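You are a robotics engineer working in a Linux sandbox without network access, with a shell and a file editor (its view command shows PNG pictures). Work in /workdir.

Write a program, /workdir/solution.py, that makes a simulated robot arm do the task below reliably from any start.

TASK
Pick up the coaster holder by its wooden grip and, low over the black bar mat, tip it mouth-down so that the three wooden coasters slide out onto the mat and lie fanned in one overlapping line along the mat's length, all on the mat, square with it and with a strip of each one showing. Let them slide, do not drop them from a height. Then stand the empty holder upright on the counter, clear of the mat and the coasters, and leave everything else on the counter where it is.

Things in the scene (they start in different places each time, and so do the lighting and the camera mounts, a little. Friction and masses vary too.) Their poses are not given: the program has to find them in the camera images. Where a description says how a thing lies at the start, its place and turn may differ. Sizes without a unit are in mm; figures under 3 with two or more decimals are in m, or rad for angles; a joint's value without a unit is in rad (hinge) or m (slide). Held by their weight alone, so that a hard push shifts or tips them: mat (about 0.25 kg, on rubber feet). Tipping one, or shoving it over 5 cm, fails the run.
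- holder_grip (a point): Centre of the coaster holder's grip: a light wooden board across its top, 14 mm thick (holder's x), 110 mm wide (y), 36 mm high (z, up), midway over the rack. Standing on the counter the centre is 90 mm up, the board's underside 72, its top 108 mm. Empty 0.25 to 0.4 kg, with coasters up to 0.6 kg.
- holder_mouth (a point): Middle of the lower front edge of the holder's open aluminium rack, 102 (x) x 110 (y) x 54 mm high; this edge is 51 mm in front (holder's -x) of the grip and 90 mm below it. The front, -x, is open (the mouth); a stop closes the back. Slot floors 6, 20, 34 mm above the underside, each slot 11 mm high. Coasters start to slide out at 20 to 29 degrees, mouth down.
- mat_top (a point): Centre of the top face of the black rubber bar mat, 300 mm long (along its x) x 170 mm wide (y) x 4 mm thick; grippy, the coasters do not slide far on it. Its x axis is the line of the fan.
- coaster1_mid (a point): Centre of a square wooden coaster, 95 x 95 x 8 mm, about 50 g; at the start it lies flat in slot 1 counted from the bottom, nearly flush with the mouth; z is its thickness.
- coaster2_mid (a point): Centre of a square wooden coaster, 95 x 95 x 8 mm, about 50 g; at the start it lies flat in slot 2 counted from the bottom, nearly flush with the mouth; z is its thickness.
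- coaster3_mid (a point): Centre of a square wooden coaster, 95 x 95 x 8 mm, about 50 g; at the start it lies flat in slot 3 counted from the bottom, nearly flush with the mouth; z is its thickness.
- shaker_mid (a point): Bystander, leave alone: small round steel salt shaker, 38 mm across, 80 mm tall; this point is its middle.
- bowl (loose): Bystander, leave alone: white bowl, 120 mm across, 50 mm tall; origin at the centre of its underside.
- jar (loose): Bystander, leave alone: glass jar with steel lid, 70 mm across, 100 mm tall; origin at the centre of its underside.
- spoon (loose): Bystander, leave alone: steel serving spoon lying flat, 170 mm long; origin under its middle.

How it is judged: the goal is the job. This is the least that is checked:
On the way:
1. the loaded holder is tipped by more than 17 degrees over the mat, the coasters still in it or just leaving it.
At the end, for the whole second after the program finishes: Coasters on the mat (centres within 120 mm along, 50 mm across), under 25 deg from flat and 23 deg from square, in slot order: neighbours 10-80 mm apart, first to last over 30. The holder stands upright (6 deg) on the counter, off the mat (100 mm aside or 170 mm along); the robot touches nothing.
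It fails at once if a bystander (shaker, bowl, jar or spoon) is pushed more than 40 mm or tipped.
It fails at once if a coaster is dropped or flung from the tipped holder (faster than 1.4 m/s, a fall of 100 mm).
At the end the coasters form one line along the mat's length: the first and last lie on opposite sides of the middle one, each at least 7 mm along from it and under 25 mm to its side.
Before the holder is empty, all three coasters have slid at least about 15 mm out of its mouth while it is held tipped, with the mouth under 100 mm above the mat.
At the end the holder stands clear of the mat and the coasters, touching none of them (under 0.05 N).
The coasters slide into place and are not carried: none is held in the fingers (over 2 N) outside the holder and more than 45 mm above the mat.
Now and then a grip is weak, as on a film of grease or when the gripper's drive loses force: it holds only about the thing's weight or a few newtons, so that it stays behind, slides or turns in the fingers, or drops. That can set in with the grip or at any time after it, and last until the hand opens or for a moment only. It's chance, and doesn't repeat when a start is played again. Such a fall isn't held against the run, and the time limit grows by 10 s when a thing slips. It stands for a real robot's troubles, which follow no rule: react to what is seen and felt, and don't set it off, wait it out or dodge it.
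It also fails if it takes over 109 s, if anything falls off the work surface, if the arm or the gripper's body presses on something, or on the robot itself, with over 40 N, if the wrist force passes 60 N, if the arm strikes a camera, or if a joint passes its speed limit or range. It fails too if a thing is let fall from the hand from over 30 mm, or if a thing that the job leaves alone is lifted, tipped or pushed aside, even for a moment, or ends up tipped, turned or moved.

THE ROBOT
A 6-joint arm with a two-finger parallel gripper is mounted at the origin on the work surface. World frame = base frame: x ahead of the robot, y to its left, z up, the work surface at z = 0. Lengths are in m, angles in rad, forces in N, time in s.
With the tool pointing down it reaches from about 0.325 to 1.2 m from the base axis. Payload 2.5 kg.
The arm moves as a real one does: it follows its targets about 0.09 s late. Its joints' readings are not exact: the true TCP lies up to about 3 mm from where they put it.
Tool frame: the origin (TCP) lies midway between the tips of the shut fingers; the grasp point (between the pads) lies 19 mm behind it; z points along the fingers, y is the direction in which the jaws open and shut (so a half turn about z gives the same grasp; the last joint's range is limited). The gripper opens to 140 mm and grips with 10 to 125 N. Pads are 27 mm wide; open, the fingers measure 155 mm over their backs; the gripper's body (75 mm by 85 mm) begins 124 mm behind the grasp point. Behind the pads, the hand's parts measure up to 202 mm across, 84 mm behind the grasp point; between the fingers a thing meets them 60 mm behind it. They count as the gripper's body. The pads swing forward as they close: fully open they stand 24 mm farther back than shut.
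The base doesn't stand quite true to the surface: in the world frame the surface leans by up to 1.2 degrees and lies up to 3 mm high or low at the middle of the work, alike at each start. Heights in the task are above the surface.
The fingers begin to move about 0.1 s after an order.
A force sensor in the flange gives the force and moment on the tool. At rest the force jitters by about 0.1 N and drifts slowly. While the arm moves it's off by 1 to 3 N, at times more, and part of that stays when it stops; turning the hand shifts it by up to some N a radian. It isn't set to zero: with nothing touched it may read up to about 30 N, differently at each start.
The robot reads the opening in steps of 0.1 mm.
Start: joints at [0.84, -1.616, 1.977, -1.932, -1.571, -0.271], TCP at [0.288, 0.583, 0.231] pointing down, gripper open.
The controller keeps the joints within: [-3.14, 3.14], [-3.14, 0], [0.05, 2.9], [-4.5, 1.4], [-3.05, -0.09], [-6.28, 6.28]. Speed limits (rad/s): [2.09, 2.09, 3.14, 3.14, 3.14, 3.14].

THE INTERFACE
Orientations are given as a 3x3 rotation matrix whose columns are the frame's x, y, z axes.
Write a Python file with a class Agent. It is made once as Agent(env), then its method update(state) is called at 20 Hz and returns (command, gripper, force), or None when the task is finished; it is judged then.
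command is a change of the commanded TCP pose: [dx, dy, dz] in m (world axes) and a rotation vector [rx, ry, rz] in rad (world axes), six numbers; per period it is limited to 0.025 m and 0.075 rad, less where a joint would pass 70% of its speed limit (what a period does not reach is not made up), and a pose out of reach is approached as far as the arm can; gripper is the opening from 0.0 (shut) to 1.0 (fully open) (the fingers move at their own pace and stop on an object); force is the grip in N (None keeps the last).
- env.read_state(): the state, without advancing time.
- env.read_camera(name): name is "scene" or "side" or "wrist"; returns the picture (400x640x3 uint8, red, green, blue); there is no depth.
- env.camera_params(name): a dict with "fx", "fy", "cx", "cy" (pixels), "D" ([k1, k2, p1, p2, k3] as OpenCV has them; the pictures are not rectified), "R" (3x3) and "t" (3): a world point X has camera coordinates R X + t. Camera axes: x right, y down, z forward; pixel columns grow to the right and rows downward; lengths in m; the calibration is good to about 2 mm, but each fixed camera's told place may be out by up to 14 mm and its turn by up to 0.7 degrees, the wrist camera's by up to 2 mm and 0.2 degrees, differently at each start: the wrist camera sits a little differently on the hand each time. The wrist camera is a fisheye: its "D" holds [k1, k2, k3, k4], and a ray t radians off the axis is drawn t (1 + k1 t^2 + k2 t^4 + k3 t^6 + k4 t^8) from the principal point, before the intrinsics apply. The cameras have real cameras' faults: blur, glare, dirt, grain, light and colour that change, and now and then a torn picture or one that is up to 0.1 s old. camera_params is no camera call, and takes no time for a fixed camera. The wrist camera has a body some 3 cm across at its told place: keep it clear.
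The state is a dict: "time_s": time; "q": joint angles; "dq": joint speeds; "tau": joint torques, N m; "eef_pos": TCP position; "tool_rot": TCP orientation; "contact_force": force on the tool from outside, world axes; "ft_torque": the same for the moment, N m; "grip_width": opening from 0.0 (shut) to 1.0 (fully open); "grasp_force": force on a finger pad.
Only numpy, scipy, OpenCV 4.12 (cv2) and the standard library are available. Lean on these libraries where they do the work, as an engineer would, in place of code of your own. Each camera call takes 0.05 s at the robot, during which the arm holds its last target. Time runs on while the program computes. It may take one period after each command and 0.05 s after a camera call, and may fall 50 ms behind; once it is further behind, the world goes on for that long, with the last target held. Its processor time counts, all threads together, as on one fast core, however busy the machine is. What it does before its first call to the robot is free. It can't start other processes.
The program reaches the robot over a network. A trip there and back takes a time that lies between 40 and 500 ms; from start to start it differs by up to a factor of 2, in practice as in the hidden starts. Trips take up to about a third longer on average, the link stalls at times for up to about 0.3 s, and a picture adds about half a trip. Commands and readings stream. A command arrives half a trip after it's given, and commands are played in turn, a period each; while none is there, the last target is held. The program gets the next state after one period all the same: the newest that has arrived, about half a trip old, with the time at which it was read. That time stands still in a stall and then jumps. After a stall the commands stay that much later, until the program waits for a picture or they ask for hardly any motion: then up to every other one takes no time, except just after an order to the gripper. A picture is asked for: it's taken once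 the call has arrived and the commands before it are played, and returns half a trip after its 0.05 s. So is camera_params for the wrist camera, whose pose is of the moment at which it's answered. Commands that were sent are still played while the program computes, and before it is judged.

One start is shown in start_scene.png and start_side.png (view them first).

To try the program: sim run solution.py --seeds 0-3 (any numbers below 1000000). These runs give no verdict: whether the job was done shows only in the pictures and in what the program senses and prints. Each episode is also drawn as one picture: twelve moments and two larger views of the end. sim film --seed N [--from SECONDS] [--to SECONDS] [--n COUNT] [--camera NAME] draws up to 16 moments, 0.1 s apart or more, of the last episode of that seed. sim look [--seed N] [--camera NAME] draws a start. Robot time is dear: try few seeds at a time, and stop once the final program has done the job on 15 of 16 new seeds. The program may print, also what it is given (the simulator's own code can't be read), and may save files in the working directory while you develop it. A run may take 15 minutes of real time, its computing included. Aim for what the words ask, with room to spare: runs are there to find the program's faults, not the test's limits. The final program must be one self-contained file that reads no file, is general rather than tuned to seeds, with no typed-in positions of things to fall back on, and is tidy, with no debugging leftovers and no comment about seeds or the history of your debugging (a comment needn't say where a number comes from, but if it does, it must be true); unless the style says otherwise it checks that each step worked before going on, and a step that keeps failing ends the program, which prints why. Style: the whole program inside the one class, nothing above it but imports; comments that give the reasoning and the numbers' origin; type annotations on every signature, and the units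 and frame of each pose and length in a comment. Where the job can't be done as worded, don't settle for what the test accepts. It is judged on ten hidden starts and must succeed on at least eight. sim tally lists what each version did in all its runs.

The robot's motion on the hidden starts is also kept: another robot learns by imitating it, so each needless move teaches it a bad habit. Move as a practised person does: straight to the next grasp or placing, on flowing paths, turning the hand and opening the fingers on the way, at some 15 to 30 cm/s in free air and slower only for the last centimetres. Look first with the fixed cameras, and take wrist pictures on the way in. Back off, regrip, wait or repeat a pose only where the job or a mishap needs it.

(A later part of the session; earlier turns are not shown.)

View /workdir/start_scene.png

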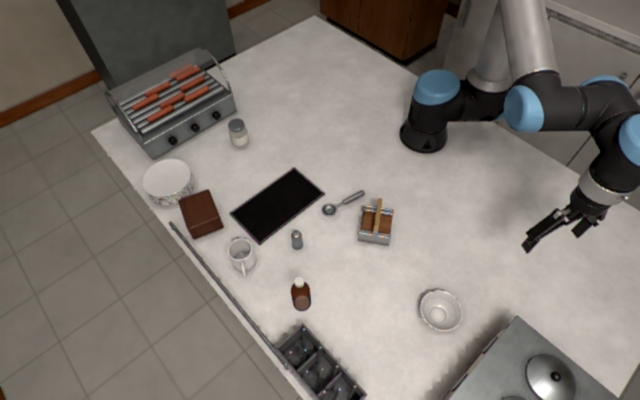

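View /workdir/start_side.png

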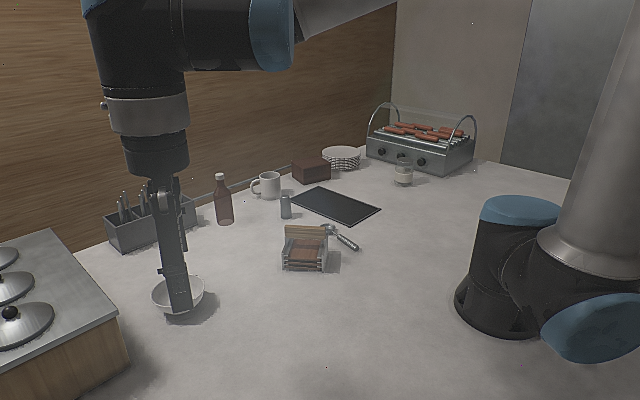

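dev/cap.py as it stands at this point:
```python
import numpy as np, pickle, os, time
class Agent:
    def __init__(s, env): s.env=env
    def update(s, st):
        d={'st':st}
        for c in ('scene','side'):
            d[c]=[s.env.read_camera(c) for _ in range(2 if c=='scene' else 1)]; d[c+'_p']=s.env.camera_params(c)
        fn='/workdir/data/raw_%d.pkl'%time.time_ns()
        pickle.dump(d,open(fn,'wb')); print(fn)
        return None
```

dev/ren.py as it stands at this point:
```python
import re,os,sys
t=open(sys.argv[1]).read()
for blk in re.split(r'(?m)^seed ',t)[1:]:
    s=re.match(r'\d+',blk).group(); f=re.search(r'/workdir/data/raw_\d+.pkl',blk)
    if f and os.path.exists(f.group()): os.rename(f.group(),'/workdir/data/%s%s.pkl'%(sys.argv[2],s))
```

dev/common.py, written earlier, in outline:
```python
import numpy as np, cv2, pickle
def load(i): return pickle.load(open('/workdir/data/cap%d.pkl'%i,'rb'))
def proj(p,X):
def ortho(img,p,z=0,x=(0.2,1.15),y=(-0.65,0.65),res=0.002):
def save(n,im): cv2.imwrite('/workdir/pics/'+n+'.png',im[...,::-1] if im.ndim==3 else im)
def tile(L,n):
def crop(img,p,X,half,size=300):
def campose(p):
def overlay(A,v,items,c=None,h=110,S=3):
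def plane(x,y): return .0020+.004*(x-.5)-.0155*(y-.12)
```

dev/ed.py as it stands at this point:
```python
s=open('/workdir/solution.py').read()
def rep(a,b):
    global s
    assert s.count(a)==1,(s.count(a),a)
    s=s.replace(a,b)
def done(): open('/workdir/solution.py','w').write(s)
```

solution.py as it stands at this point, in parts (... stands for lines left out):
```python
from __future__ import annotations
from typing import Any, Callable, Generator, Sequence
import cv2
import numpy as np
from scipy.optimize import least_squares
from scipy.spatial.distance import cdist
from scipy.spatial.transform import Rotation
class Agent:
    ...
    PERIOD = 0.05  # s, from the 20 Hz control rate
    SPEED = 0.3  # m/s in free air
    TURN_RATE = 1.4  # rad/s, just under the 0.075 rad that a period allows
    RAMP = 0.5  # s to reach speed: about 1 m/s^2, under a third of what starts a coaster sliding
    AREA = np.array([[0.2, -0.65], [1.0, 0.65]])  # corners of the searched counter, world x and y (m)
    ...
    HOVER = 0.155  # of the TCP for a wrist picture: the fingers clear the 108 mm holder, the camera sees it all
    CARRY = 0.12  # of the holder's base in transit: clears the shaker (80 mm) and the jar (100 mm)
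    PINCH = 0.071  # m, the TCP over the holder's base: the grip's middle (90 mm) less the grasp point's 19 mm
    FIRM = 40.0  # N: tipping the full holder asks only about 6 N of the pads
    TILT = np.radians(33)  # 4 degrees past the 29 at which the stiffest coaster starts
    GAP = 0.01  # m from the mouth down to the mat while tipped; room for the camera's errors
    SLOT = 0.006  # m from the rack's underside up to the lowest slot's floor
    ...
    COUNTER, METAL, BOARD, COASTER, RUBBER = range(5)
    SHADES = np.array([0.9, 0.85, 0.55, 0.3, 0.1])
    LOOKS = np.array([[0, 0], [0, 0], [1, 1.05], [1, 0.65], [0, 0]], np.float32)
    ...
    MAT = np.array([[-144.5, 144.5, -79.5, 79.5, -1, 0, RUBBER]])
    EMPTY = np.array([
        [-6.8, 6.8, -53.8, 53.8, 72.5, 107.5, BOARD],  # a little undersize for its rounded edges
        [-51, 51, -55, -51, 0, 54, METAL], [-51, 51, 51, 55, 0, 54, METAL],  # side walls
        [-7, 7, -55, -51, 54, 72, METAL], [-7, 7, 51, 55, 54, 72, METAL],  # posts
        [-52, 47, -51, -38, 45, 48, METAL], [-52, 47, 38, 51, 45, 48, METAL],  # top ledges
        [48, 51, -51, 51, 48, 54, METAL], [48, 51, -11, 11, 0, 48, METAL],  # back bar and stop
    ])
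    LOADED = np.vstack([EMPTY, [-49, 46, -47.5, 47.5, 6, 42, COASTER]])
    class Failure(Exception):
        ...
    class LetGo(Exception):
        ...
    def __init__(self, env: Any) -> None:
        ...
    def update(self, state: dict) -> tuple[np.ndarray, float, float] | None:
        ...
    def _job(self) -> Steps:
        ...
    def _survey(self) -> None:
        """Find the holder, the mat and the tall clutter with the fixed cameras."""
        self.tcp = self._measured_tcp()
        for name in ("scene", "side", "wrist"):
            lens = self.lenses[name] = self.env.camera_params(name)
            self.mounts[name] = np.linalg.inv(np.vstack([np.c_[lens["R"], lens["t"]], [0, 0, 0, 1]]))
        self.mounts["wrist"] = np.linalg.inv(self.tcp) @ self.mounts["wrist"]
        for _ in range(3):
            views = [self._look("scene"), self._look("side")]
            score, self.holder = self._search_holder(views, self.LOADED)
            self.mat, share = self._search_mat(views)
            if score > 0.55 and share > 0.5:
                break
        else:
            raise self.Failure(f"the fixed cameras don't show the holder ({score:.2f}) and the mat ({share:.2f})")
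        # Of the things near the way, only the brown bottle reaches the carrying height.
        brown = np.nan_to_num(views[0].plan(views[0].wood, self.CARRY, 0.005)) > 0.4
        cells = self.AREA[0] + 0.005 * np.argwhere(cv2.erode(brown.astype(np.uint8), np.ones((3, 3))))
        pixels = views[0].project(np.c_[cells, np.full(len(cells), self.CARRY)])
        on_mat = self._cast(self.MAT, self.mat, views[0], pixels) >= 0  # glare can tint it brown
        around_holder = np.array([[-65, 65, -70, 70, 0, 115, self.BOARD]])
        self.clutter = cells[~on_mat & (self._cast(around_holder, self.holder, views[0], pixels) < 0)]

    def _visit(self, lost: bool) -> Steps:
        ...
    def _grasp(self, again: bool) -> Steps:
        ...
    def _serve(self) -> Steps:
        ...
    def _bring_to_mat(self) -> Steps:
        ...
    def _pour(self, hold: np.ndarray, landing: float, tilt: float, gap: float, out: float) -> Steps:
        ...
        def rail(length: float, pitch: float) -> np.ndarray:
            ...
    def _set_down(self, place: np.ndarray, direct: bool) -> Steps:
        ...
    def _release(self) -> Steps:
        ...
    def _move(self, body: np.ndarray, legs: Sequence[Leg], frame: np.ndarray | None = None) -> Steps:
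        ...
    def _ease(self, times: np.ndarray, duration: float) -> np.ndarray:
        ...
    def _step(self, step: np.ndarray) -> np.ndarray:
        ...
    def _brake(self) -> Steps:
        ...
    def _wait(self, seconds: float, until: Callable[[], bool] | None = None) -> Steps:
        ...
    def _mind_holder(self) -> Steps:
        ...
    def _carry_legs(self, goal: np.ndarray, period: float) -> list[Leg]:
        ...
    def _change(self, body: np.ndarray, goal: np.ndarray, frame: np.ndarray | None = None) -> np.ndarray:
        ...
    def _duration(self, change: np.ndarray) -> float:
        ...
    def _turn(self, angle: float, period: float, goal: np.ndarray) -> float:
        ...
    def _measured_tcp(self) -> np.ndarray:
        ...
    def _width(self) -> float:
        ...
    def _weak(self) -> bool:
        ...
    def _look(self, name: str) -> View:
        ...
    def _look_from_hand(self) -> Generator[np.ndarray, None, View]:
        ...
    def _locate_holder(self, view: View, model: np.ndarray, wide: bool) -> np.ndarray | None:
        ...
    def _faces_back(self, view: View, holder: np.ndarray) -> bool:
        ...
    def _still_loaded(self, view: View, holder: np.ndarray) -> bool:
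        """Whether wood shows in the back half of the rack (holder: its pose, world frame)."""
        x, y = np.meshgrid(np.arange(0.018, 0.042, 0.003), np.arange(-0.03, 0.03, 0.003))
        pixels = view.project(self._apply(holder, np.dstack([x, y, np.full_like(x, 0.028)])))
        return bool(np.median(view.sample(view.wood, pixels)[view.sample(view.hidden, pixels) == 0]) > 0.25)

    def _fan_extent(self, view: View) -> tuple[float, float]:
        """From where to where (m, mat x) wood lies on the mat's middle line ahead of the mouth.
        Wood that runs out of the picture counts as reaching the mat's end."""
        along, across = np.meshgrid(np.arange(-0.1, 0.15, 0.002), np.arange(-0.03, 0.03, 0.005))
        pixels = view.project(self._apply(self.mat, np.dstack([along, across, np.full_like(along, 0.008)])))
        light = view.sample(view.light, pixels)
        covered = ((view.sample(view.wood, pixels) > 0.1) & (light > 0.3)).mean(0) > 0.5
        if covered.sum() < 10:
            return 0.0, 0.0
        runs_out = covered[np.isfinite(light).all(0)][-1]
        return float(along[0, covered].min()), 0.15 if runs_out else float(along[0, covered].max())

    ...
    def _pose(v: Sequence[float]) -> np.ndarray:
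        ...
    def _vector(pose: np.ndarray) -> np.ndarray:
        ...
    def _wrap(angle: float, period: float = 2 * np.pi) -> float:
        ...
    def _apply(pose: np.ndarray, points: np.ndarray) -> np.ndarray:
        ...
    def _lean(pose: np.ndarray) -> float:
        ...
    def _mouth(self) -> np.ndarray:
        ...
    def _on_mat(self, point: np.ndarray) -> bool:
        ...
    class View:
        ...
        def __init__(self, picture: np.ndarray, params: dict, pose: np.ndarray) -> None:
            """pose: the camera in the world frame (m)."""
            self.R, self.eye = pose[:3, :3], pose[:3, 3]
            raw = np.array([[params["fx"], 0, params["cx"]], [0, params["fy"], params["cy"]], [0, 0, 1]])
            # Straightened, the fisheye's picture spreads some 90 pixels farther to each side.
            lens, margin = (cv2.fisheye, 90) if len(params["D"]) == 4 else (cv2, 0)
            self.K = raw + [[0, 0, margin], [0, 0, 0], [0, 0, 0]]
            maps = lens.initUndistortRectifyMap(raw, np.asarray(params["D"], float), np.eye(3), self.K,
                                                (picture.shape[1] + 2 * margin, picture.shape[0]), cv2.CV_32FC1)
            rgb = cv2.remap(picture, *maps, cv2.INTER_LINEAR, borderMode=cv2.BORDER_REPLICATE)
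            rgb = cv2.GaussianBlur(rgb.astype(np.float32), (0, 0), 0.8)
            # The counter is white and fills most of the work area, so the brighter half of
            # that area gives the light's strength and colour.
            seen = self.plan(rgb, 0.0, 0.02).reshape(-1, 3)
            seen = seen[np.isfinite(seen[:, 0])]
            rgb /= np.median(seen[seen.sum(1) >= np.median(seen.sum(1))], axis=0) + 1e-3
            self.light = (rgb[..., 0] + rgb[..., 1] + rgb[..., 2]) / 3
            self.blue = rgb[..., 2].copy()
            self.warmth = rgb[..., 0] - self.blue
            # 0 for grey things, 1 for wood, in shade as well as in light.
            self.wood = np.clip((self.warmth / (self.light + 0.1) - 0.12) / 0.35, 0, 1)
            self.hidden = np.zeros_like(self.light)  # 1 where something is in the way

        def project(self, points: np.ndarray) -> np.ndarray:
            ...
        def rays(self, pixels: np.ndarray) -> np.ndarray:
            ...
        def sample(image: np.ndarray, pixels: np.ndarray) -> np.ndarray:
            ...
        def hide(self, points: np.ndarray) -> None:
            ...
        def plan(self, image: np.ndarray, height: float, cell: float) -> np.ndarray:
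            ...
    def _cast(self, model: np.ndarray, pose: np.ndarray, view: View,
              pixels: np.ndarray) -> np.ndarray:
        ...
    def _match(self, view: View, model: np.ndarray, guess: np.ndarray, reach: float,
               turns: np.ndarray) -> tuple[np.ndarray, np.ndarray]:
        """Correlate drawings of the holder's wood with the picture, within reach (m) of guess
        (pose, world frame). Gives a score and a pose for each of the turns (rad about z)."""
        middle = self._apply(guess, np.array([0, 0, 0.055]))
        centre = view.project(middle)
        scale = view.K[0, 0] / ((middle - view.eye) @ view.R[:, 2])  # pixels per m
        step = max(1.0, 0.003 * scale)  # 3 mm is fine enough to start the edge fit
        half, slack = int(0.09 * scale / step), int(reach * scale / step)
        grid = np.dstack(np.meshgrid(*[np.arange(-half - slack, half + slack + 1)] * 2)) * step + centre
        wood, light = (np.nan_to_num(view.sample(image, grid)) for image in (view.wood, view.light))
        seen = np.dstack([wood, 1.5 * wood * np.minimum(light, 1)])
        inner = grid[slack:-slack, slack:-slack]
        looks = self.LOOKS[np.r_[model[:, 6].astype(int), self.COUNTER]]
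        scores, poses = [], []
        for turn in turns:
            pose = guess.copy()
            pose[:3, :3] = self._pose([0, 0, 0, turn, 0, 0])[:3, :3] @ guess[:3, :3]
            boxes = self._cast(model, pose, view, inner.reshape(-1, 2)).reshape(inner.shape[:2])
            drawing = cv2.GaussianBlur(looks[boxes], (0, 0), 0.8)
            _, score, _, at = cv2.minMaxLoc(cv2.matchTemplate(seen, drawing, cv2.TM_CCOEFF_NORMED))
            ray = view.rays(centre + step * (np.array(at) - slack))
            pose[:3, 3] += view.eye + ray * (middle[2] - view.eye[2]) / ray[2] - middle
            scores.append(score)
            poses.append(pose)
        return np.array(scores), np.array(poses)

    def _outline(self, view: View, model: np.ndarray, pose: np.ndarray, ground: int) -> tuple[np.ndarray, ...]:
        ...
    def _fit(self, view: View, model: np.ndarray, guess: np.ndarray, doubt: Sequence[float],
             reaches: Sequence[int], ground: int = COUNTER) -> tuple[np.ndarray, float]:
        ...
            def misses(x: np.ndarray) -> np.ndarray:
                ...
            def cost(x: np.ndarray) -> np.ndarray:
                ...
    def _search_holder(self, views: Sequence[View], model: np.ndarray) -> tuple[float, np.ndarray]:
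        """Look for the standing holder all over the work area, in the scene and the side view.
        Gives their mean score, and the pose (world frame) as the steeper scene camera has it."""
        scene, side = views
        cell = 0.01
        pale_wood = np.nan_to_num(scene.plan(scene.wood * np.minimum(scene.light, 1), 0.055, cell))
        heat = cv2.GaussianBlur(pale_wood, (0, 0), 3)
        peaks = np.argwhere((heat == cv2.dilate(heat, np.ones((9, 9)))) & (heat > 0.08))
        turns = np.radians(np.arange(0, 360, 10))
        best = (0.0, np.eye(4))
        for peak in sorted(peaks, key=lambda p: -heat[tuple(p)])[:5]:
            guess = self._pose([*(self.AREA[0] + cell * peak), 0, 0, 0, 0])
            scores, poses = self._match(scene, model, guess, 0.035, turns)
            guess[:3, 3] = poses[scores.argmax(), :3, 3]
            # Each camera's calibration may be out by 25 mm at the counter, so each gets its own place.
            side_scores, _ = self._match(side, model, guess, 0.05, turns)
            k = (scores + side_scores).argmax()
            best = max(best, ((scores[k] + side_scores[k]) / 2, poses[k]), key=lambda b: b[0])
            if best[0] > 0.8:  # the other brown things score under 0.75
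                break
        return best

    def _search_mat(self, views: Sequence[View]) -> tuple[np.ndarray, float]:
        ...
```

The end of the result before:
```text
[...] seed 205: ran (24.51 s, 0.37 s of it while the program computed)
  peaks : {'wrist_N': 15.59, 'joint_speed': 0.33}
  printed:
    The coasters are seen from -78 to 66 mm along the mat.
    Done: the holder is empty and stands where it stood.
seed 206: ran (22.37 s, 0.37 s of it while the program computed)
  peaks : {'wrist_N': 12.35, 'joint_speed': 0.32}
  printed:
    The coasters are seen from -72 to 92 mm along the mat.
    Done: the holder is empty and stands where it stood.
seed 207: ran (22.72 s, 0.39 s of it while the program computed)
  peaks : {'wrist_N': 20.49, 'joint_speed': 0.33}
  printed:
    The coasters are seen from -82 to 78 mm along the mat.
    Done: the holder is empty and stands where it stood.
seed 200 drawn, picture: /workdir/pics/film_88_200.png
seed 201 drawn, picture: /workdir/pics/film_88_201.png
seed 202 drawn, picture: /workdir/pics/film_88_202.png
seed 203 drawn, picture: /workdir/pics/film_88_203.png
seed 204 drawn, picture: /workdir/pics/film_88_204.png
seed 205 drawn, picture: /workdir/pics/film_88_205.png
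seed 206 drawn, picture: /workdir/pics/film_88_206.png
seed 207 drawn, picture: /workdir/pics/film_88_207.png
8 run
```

```bash
cd /workdir; sim run solution.py --seeds 208-215 | tee dev/final2.log | grep -v drawn | sed 's/(forces smoothed.*limit)//'; cd dev; python3 - <<'E'
import re,cv2,numpy as np
fs=re.findall(r'picture: (\S+)',open('final1.log').read()+open('final2.log').read()); L=[]
for f in fs:
    im=cv2.imread(f); a=im[450:675,900:1200]; b=im[450:675,300:600]; s=im[0:225,0:300]
    t=np.hstack([cv2.resize(im[800:1040,640:1080],(660,360),interpolation=2),cv2.resize(a[50:200,60:230],(408,360),interpolation=2)]); cv2.putText(t,f[-7:-4],(8,30),0,1,(0,0,255),2); L.append(t)
for k in(0,1): cv2.imwrite(f'../pics/end{k}.png',np.vstack([np.hstack(L[i:i+2]) for i in range(8*k,8*k+8,2)]))
E
```

View /workdir/pics/end0.png

View /workdir/pics/end1.png

```text
seed 208: ran (22.66 s, 0.55 s of it while the program computed)
  peaks : {'wrist_N': 18.91, 'joint_speed': 0.53}
  printed:
    The coasters are seen from -84 to 64 mm along the mat.
    Done: the holder is empty and stands where it stood.
seed 209: ran (4.23 s, 0.28 s of it while the program computed)
  peaks : {'wrist_N': 0.04, 'joint_speed': 0.0}
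  printed:
    Stopped: the fixed cameras don't show the holder (0.00) and the mat (1.00).
seed 210: ran (21.46 s, 0.38 s of it while the program computed)
  peaks : {'wrist_N': 19.17, 'joint_speed': 0.26}
  printed:
    The coasters are seen from -82 to 62 mm along the mat.
    Done: the holder is empty and stands where it stood.
seed 211: ran (31.17 s, 0.45 s of it while the program computed)
  peaks : {'wrist_N': 15.46, 'joint_speed': 0.43}
  printed:
    7.8 s: the grip is weak; looking for the holder.
    12.1 s: the grip is weak; looking for the holder.
    The coasters are seen from -84 to 62 mm along the mat.
    Done: the holder is empty and stands where it stood.
seed 212: ran (19.76 s, 0.25 s of it while the program computed)
  peaks : {'wrist_N': 13.57, 'joint_speed': 0.35}
  printed:
    The coasters are seen from -88 to 64 mm along the mat.
    Done: the holder is empty and stands where it stood.
seed 213: ran (21.92 s, 0.36 s of it while the program computed)
  peaks : {'wrist_N': 24.23, 'joint_speed': 0.33}
  printed:
    The coasters are seen from -88 to 64 mm along the mat.
    Done: the holder is empty and stands where it stood.
seed 214: ran (22.11 s, 0.32 s of it while the program computed)
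  peaks : {'wrist_N': 6.11, 'joint_speed': 0.42}
  printed:
    The coasters are seen from -78 to 74 mm along the mat.
    Done: the holder is empty and stands where it stood.
seed 215: ran (24.36 s, 0.35 s of it while the program computed)
  peaks : {'wrist_N': 22.71, 'joint_speed': 0.6}
  printed:
    The coasters are seen from -82 to 78 mm along the mat.
    Done: the holder is empty and stands where it stood.
8 run
Traceback (most recent call last):
  File "<stdin>", line 6, in <module>
ValueError: all the input array dimensions except for the concatenation axis must match exactly, but along dimension 1, the array at index 0 has size 2136 and the array at index 3 has size 1068
```

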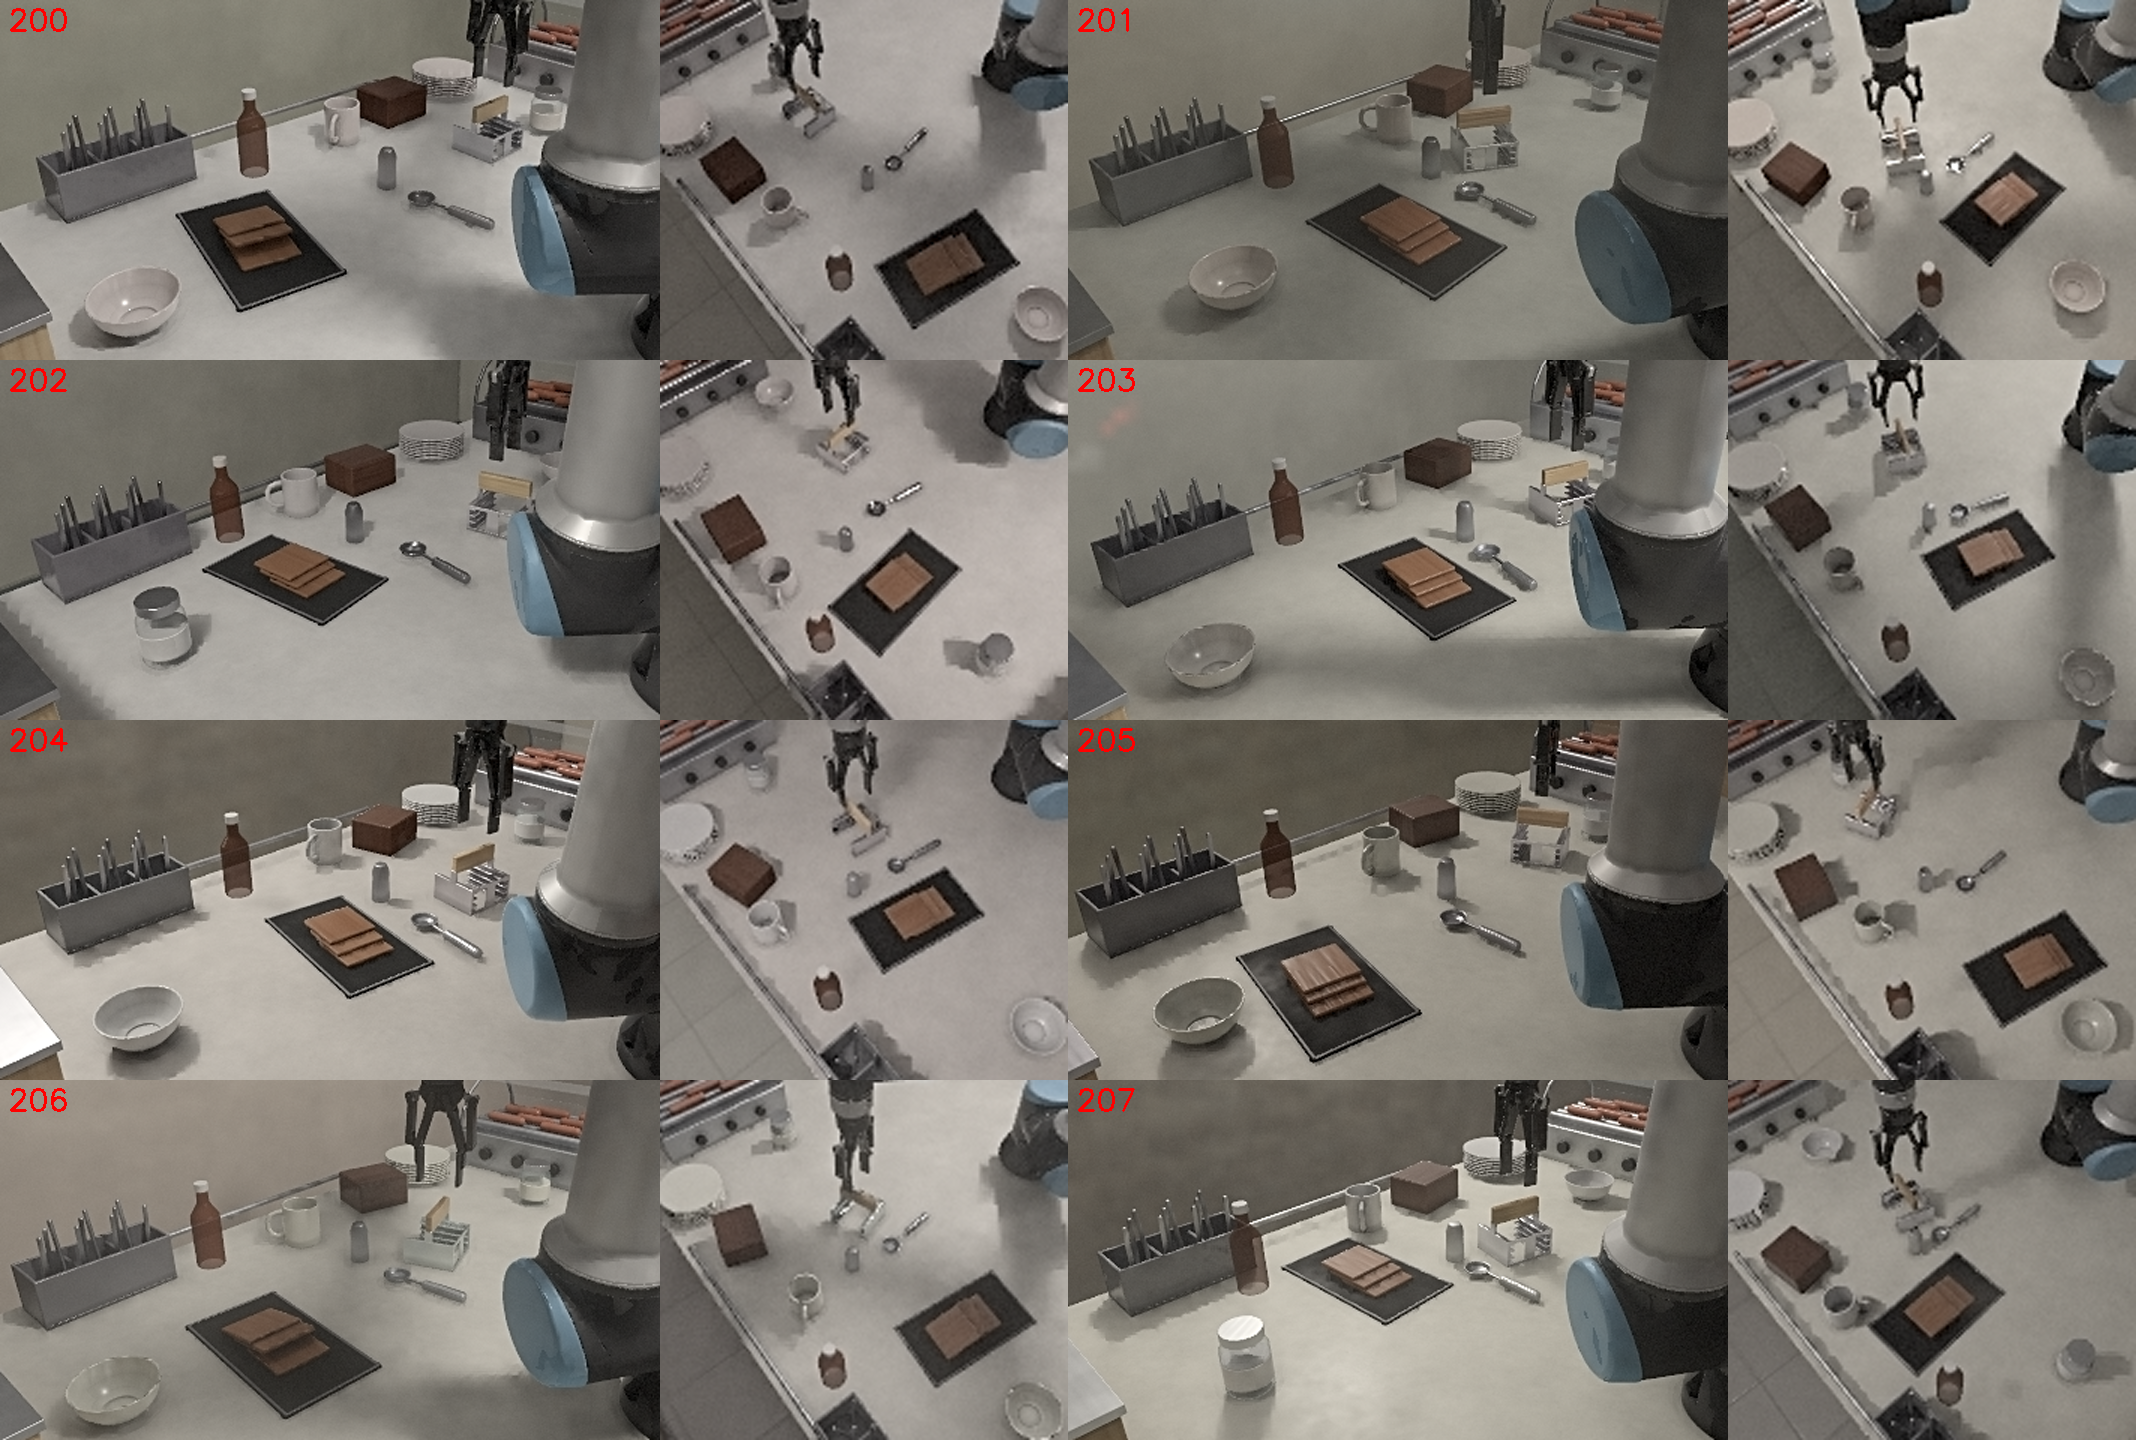

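```text
The path /workdir/pics/end1.png does not exist. Please provide a valid path.
```

```bash
cd /workdir; sim run dev/cap.py --seeds 209 > dev/log; python3 dev/ren.py dev/log cap; cd dev; python3 - <<'E'
from common import *
import sys; sys.path.insert(0,'..')
from solution import Agent
d=load(209);A=Agent(None); vs=[A.View(d[c][0],d[c+'_p'],campose(d[c+'_p'])) for c in('scene','side')]
save('w',tile([d['scene'][0],d['side'][0]]+[np.dstack([v.wood*255]*3).astype(np.uint8) for v in vs],2))
import re
fs=re.findall(r'picture: (\S+)',open('final2.log').read()); L=[]
for f in fs:
    im=cv2.imread(f)[...,::-1]; a=im[450:675,900:1200]
    t=np.hstack([cv2.resize(im[800:1040,640:1080],(660,360),interpolation=2),cv2.resize(a[50:200,60:230],(408,360),interpolation=2)]); cv2.putText(t,f[-7:-4],(8,30),0,1,(255,0,0),2); L.append(t)
save('end1',tile(L,2))
E
```

View /workdir/pics/w.png

View /workdir/pics/end1.png

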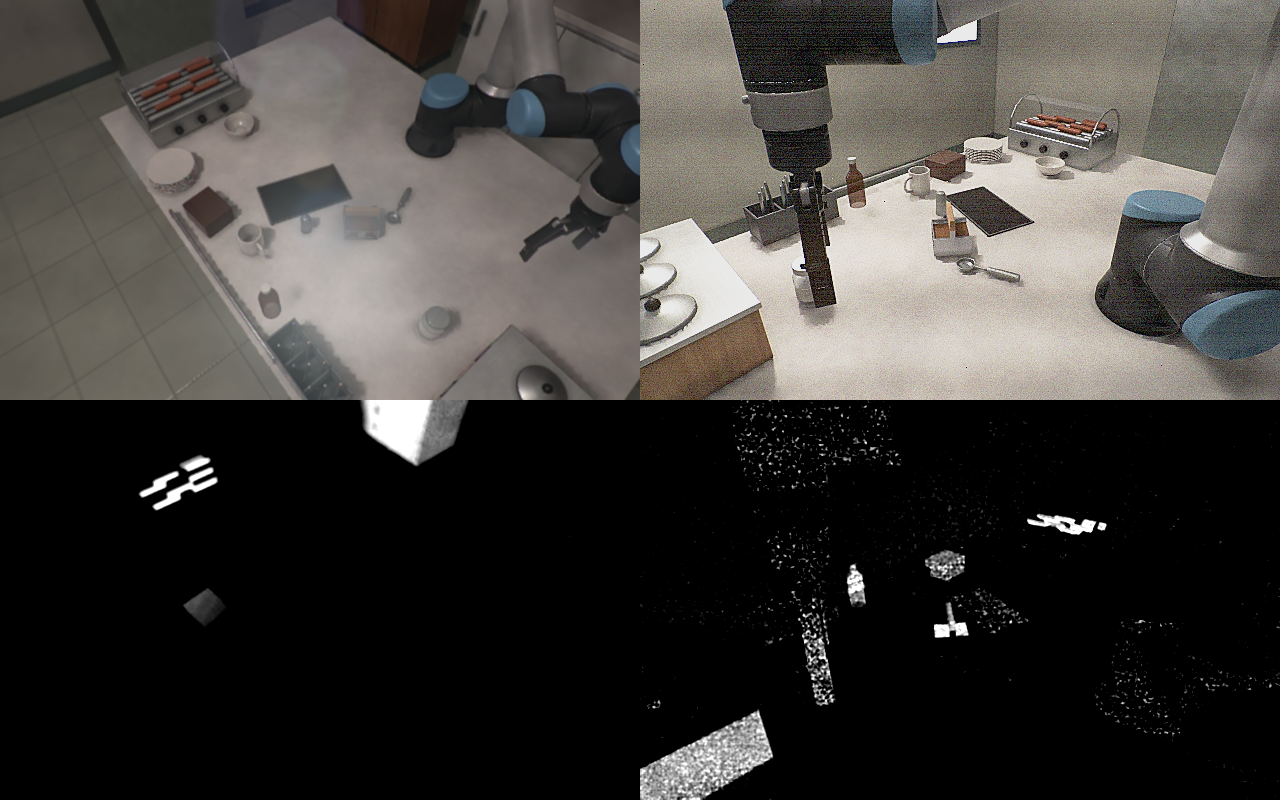

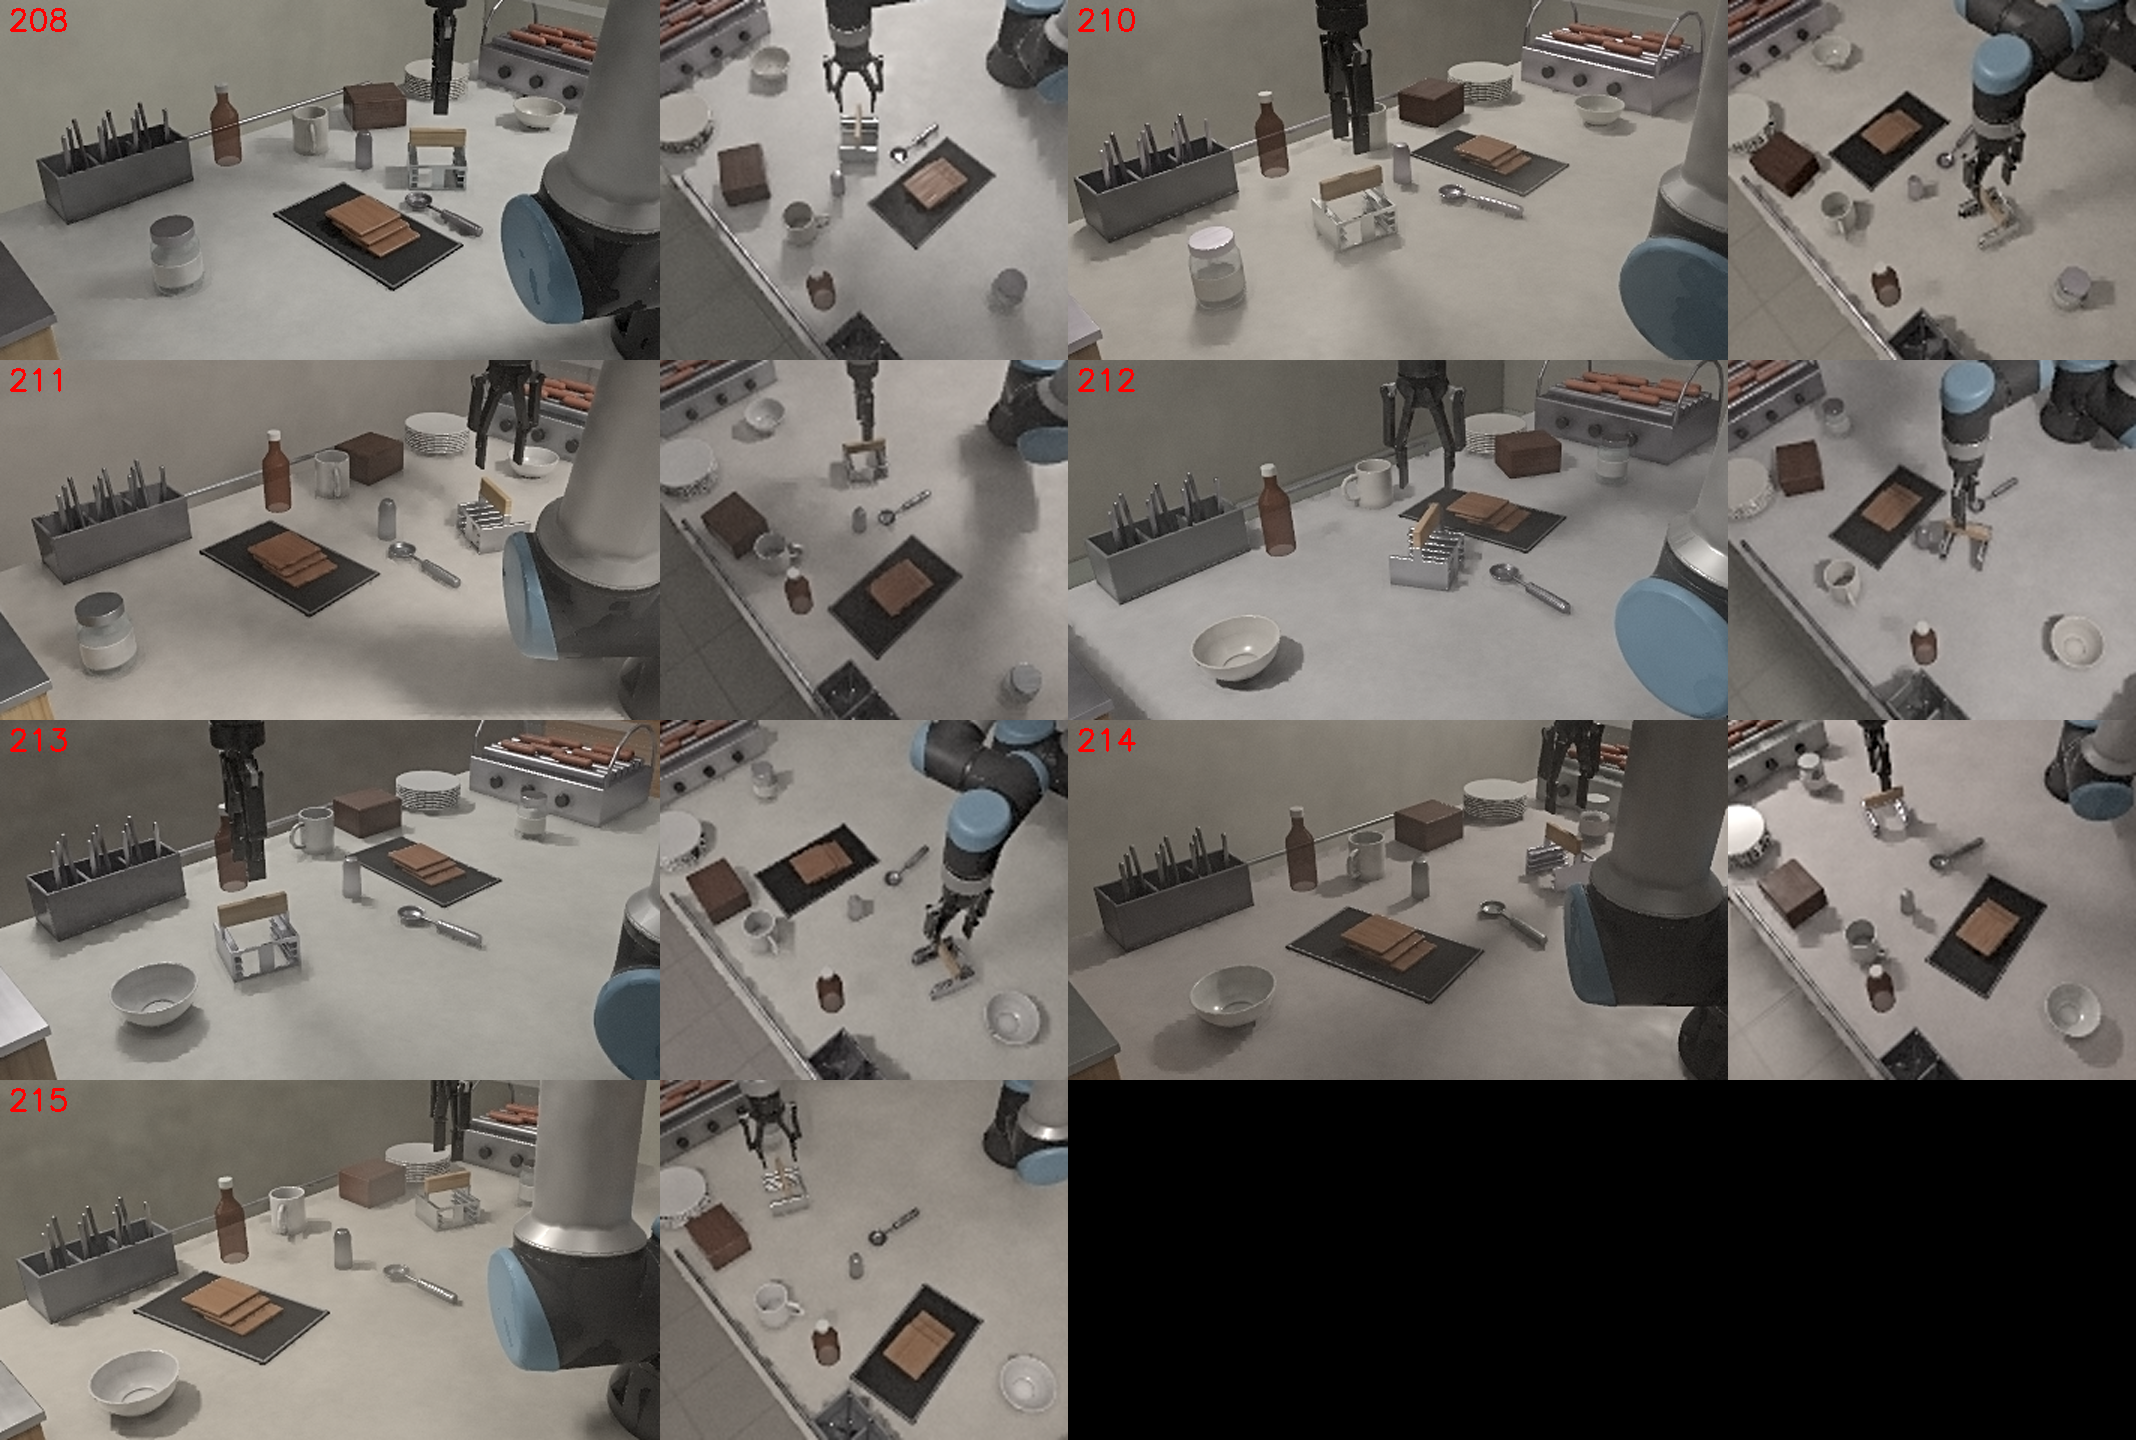

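```bash
cd /workdir/dev; cp ../solution.py v_prev.py; python3 - <<'E'
from ed import *
rep('''            # 0 for grey things, 1 for wood, in shade as well as in light.
            self.wood = np.clip((self.warmth / (self.light + 0.1) - 0.12) / 0.35, 0, 1)
''','''            self.tint = self.warmth / (self.light + 0.1)  # about 0 for grey and 0.5 for wood, in shade too
''')
rep('''        wood, light = (np.nan_to_num(view.sample(image, grid)) for image in (view.wood, view.light))
''','''        tint, light = (np.nan_to_num(view.sample(image, grid)) for image in (view.tint, view.light))
        # Glare can wash most of the colour out, so measure it against its own surroundings.
        tint -= np.median(tint)
        wood = np.clip(tint / np.clip(np.percentile(tint, 99), 0.06, 0.6) * 1.7 - 0.35, 0, 1).astype(np.float32)
''')
rep('''        pale_wood = np.nan_to_num(scene.plan(scene.wood * np.minimum(scene.light, 1), 0.055, cell))
        heat = cv2.GaussianBlur(pale_wood, (0, 0), 3)
        peaks = np.argwhere((heat == cv2.dilate(heat, np.ones((9, 9)))) & (heat > 0.08))
''','''        # Try the holder-sized spots that are warmer than their surroundings, the warmest first.
        warmth = np.nan_to_num(scene.plan(scene.warmth, 0.055, cell))
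        heat = cv2.GaussianBlur(warmth, (0, 0), 3) - cv2.GaussianBlur(warmth, (0, 0), 8)
        peaks = np.argwhere(heat == cv2.dilate(heat, np.ones((9, 9))))
''')
rep("views[0].plan(views[0].wood, self.CARRY, 0.005)) > 0.4","views[0].plan(views[0].tint, self.CARRY, 0.005)) > 0.26")
rep("view.sample(view.wood, pixels)[view.sample(view.hidden, pixels) == 0]) > 0.25)","view.sample(view.tint, pixels)[view.sample(view.hidden, pixels) == 0]) > 0.21)")
rep("(view.sample(view.wood, pixels) > 0.1)","(view.sample(view.tint, pixels) > 0.155)")
done()
E
grep -n '\.wood' ../solution.py; cat > t8.py <<'E'
from common import *
import sys,glob,time; sys.path.insert(0,'..')
from solution import Agent
import v_prev
A=Agent(None);B=v_prev.Agent(None)
def veil(im,p,X,a):
    u,v=proj(p,X); Y,Xx=np.mgrid[:400,:640]; g=a*np.exp(-((Xx-u-20)**2+(Y-v)**2)/2/130**2)[...,None]; w=np.percentile(im,70)*np.array([.93,.98,1.03])
    return np.clip(im*(1-g)+g*w+np.random.randn(*im.shape)*2,0,255).astype(np.uint8)
ds=[(i,load(i)) for i in list(range(20))+[209]]; W=[]
for f in sorted(glob.glob('../data/[bcfg][0-9]*.pkl')):
    D=pickle.load(open(f,'rb')); d={}
    for p in D['pics'][:2]: d[p['cam']]=[p['im']]; d[p['cam']+'_p']=p['p']
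    W+=[(f[8:-4],p) for p in D['pics'] if p['tag']=='_visit' and f[8:-4]!='f12']
    if f[8] in 'cg': ds.append((f[8:-4],d))
for i,d in ds:
    V=lambda A,im=None:[A.View(im if im is not None and c=='scene' else d[c][0],d[c+'_p'],campose(d[c+'_p'])) for c in('scene','side')]
    s0,h0=B._search_holder(V(B),B.LOADED); s,h=A._search_holder(V(A),A.LOADED); s2,h2=A._search_holder(V(A,veil(d['scene'][0],d['scene_p'],h[:3,3],.75)),A.LOADED)
    e=lambda a,b:(lambda v:'%3.0fmm %4.0f'%(np.hypot(*v[:2])*1e3,np.degrees(v[3])))(A._vector(np.linalg.inv(a)@b))
    print(i,'%.2f -> %.2f'%(s0,s),e(h0,h),'| veiled %.2f'%s2,e(h,h2),A._vector(h)[:2] if i==209 else '')
bad=0
for n,p in W:
    r=[]
    for X,a in((B,0),(A,0),(A,.7)):
        X.holder=p['holder'];X.mat=p['mat'];X.emptied=p['emptied']; X.spilling=(n=='f15' and not p['emptied'] and p['holder'][1,3]>0); q=dict(p); c=dict(p['p']);c['R']=p['T'][:3,:3].T;c['t']=-c['R']@p['T'][:3,3]
        if a: q['im']=veil(p['im'],c,p['holder'][:3,3],a)
        r.append(X._locate_holder(wview(X,q),X.EMPTY if X.emptied else X.LOADED,False))
    for k in(1,2):
        if r[0] is not None and (r[k] is None or np.abs(r[k]-r[0])[:3,3].max()>.004 or np.abs(r[k]-r[0])[:3,:3].max()>.03): print('wrist',n,p['emptied'],k,None if r[k] is None else e(r[0],r[k]))
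print(len(W))
E
python3 t8.py
```

```text
0 0.91 -> 0.92   3mm    0 | veiled 0.89   5mm    0 
1 0.91 -> 0.91   0mm    0 | veiled 0.89   4mm    0 
2 0.94 -> 0.94   2mm    0 | veiled 0.92   5mm    0 
3 0.93 -> 0.94   3mm   -0 | veiled 0.92   4mm   -0 
4 0.91 -> 0.90   0mm    0 | veiled 0.88   0mm    0 
5 0.89 -> 0.88   0mm    0 | veiled 0.85   3mm    0 
6 0.91 -> 0.90   2mm   -0 | veiled 0.89   2mm   -0 
7 0.91 -> 0.93   0mm    0 | veiled 0.86   1mm    0 
8 0.82 -> 0.88   0mm   -0 | veiled 0.86   3mm   -0 
9 0.83 -> 0.82   2mm    0 | veiled 0.79   1mm    0 
10 0.93 -> 0.94   3mm    0 | veiled 0.91   2mm    0 
11 0.91 -> 0.92   0mm   -0 | veiled 0.90   5mm   -0 
12 0.88 -> 0.88   2mm   -0 | veiled 0.84   2mm   -0 
13 0.93 -> 0.93   0mm    0 | veiled 0.90   3mm    0 
14 0.87 -> 0.90   3mm    0 | veiled 0.86   1mm    0 
15 0.74 -> 0.86   0mm    0 | veiled 0.81   4mm    0 
16 0.85 -> 0.88   0mm    0 | veiled 0.82   5mm    0 
17 0.94 -> 0.95   2mm    0 | veiled 0.92   2mm    0 
18 0.87 -> 0.88   0mm   -0 | veiled 0.76 560mm  160 
19 0.91 -> 0.92   1mm   -0 | veiled 0.89   0mm   -0 
209 0.00 -> 0.77 482mm   50 | veiled 0.72 537mm -140 [0.466  0.1226]
c20 0.90 -> 0.91   1mm    0 | veiled 0.85   8mm  -10 
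c21 0.85 -> 0.88   0mm    0 | veiled 0.85   6mm  -10 
c22 0.92 -> 0.93   1mm    0 | veiled 0.90   0mm    0 
c23 0.92 -> 0.92   0mm    0 | veiled 0.85   0mm    0 
c24 0.92 -> 0.93   0mm    0 | veiled 0.91   0mm    0 
c25 0.92 -> 0.93   2mm    0 | veiled 0.90   2mm    0 
c26 0.85 -> 0.85   0mm   -0 | veiled 0.83   3mm  -10 
c27 0.91 -> 0.92   1mm    0 | veiled 0.89   0mm    0 
c28 0.80 -> 0.85   3mm    0 | veiled 0.81   4mm    0 
c29 0.91 -> 0.95   0mm    0 | veiled 0.92   0mm    0 
g30 0.82 -> 0.84   4mm    0 | veiled 0.81   4mm    0 
g31 0.83 -> 0.83   3mm   10 | veiled 0.81   4mm  -10 
wrist f16 False 2   0mm  180
wrist f18 True 2 None
54
```

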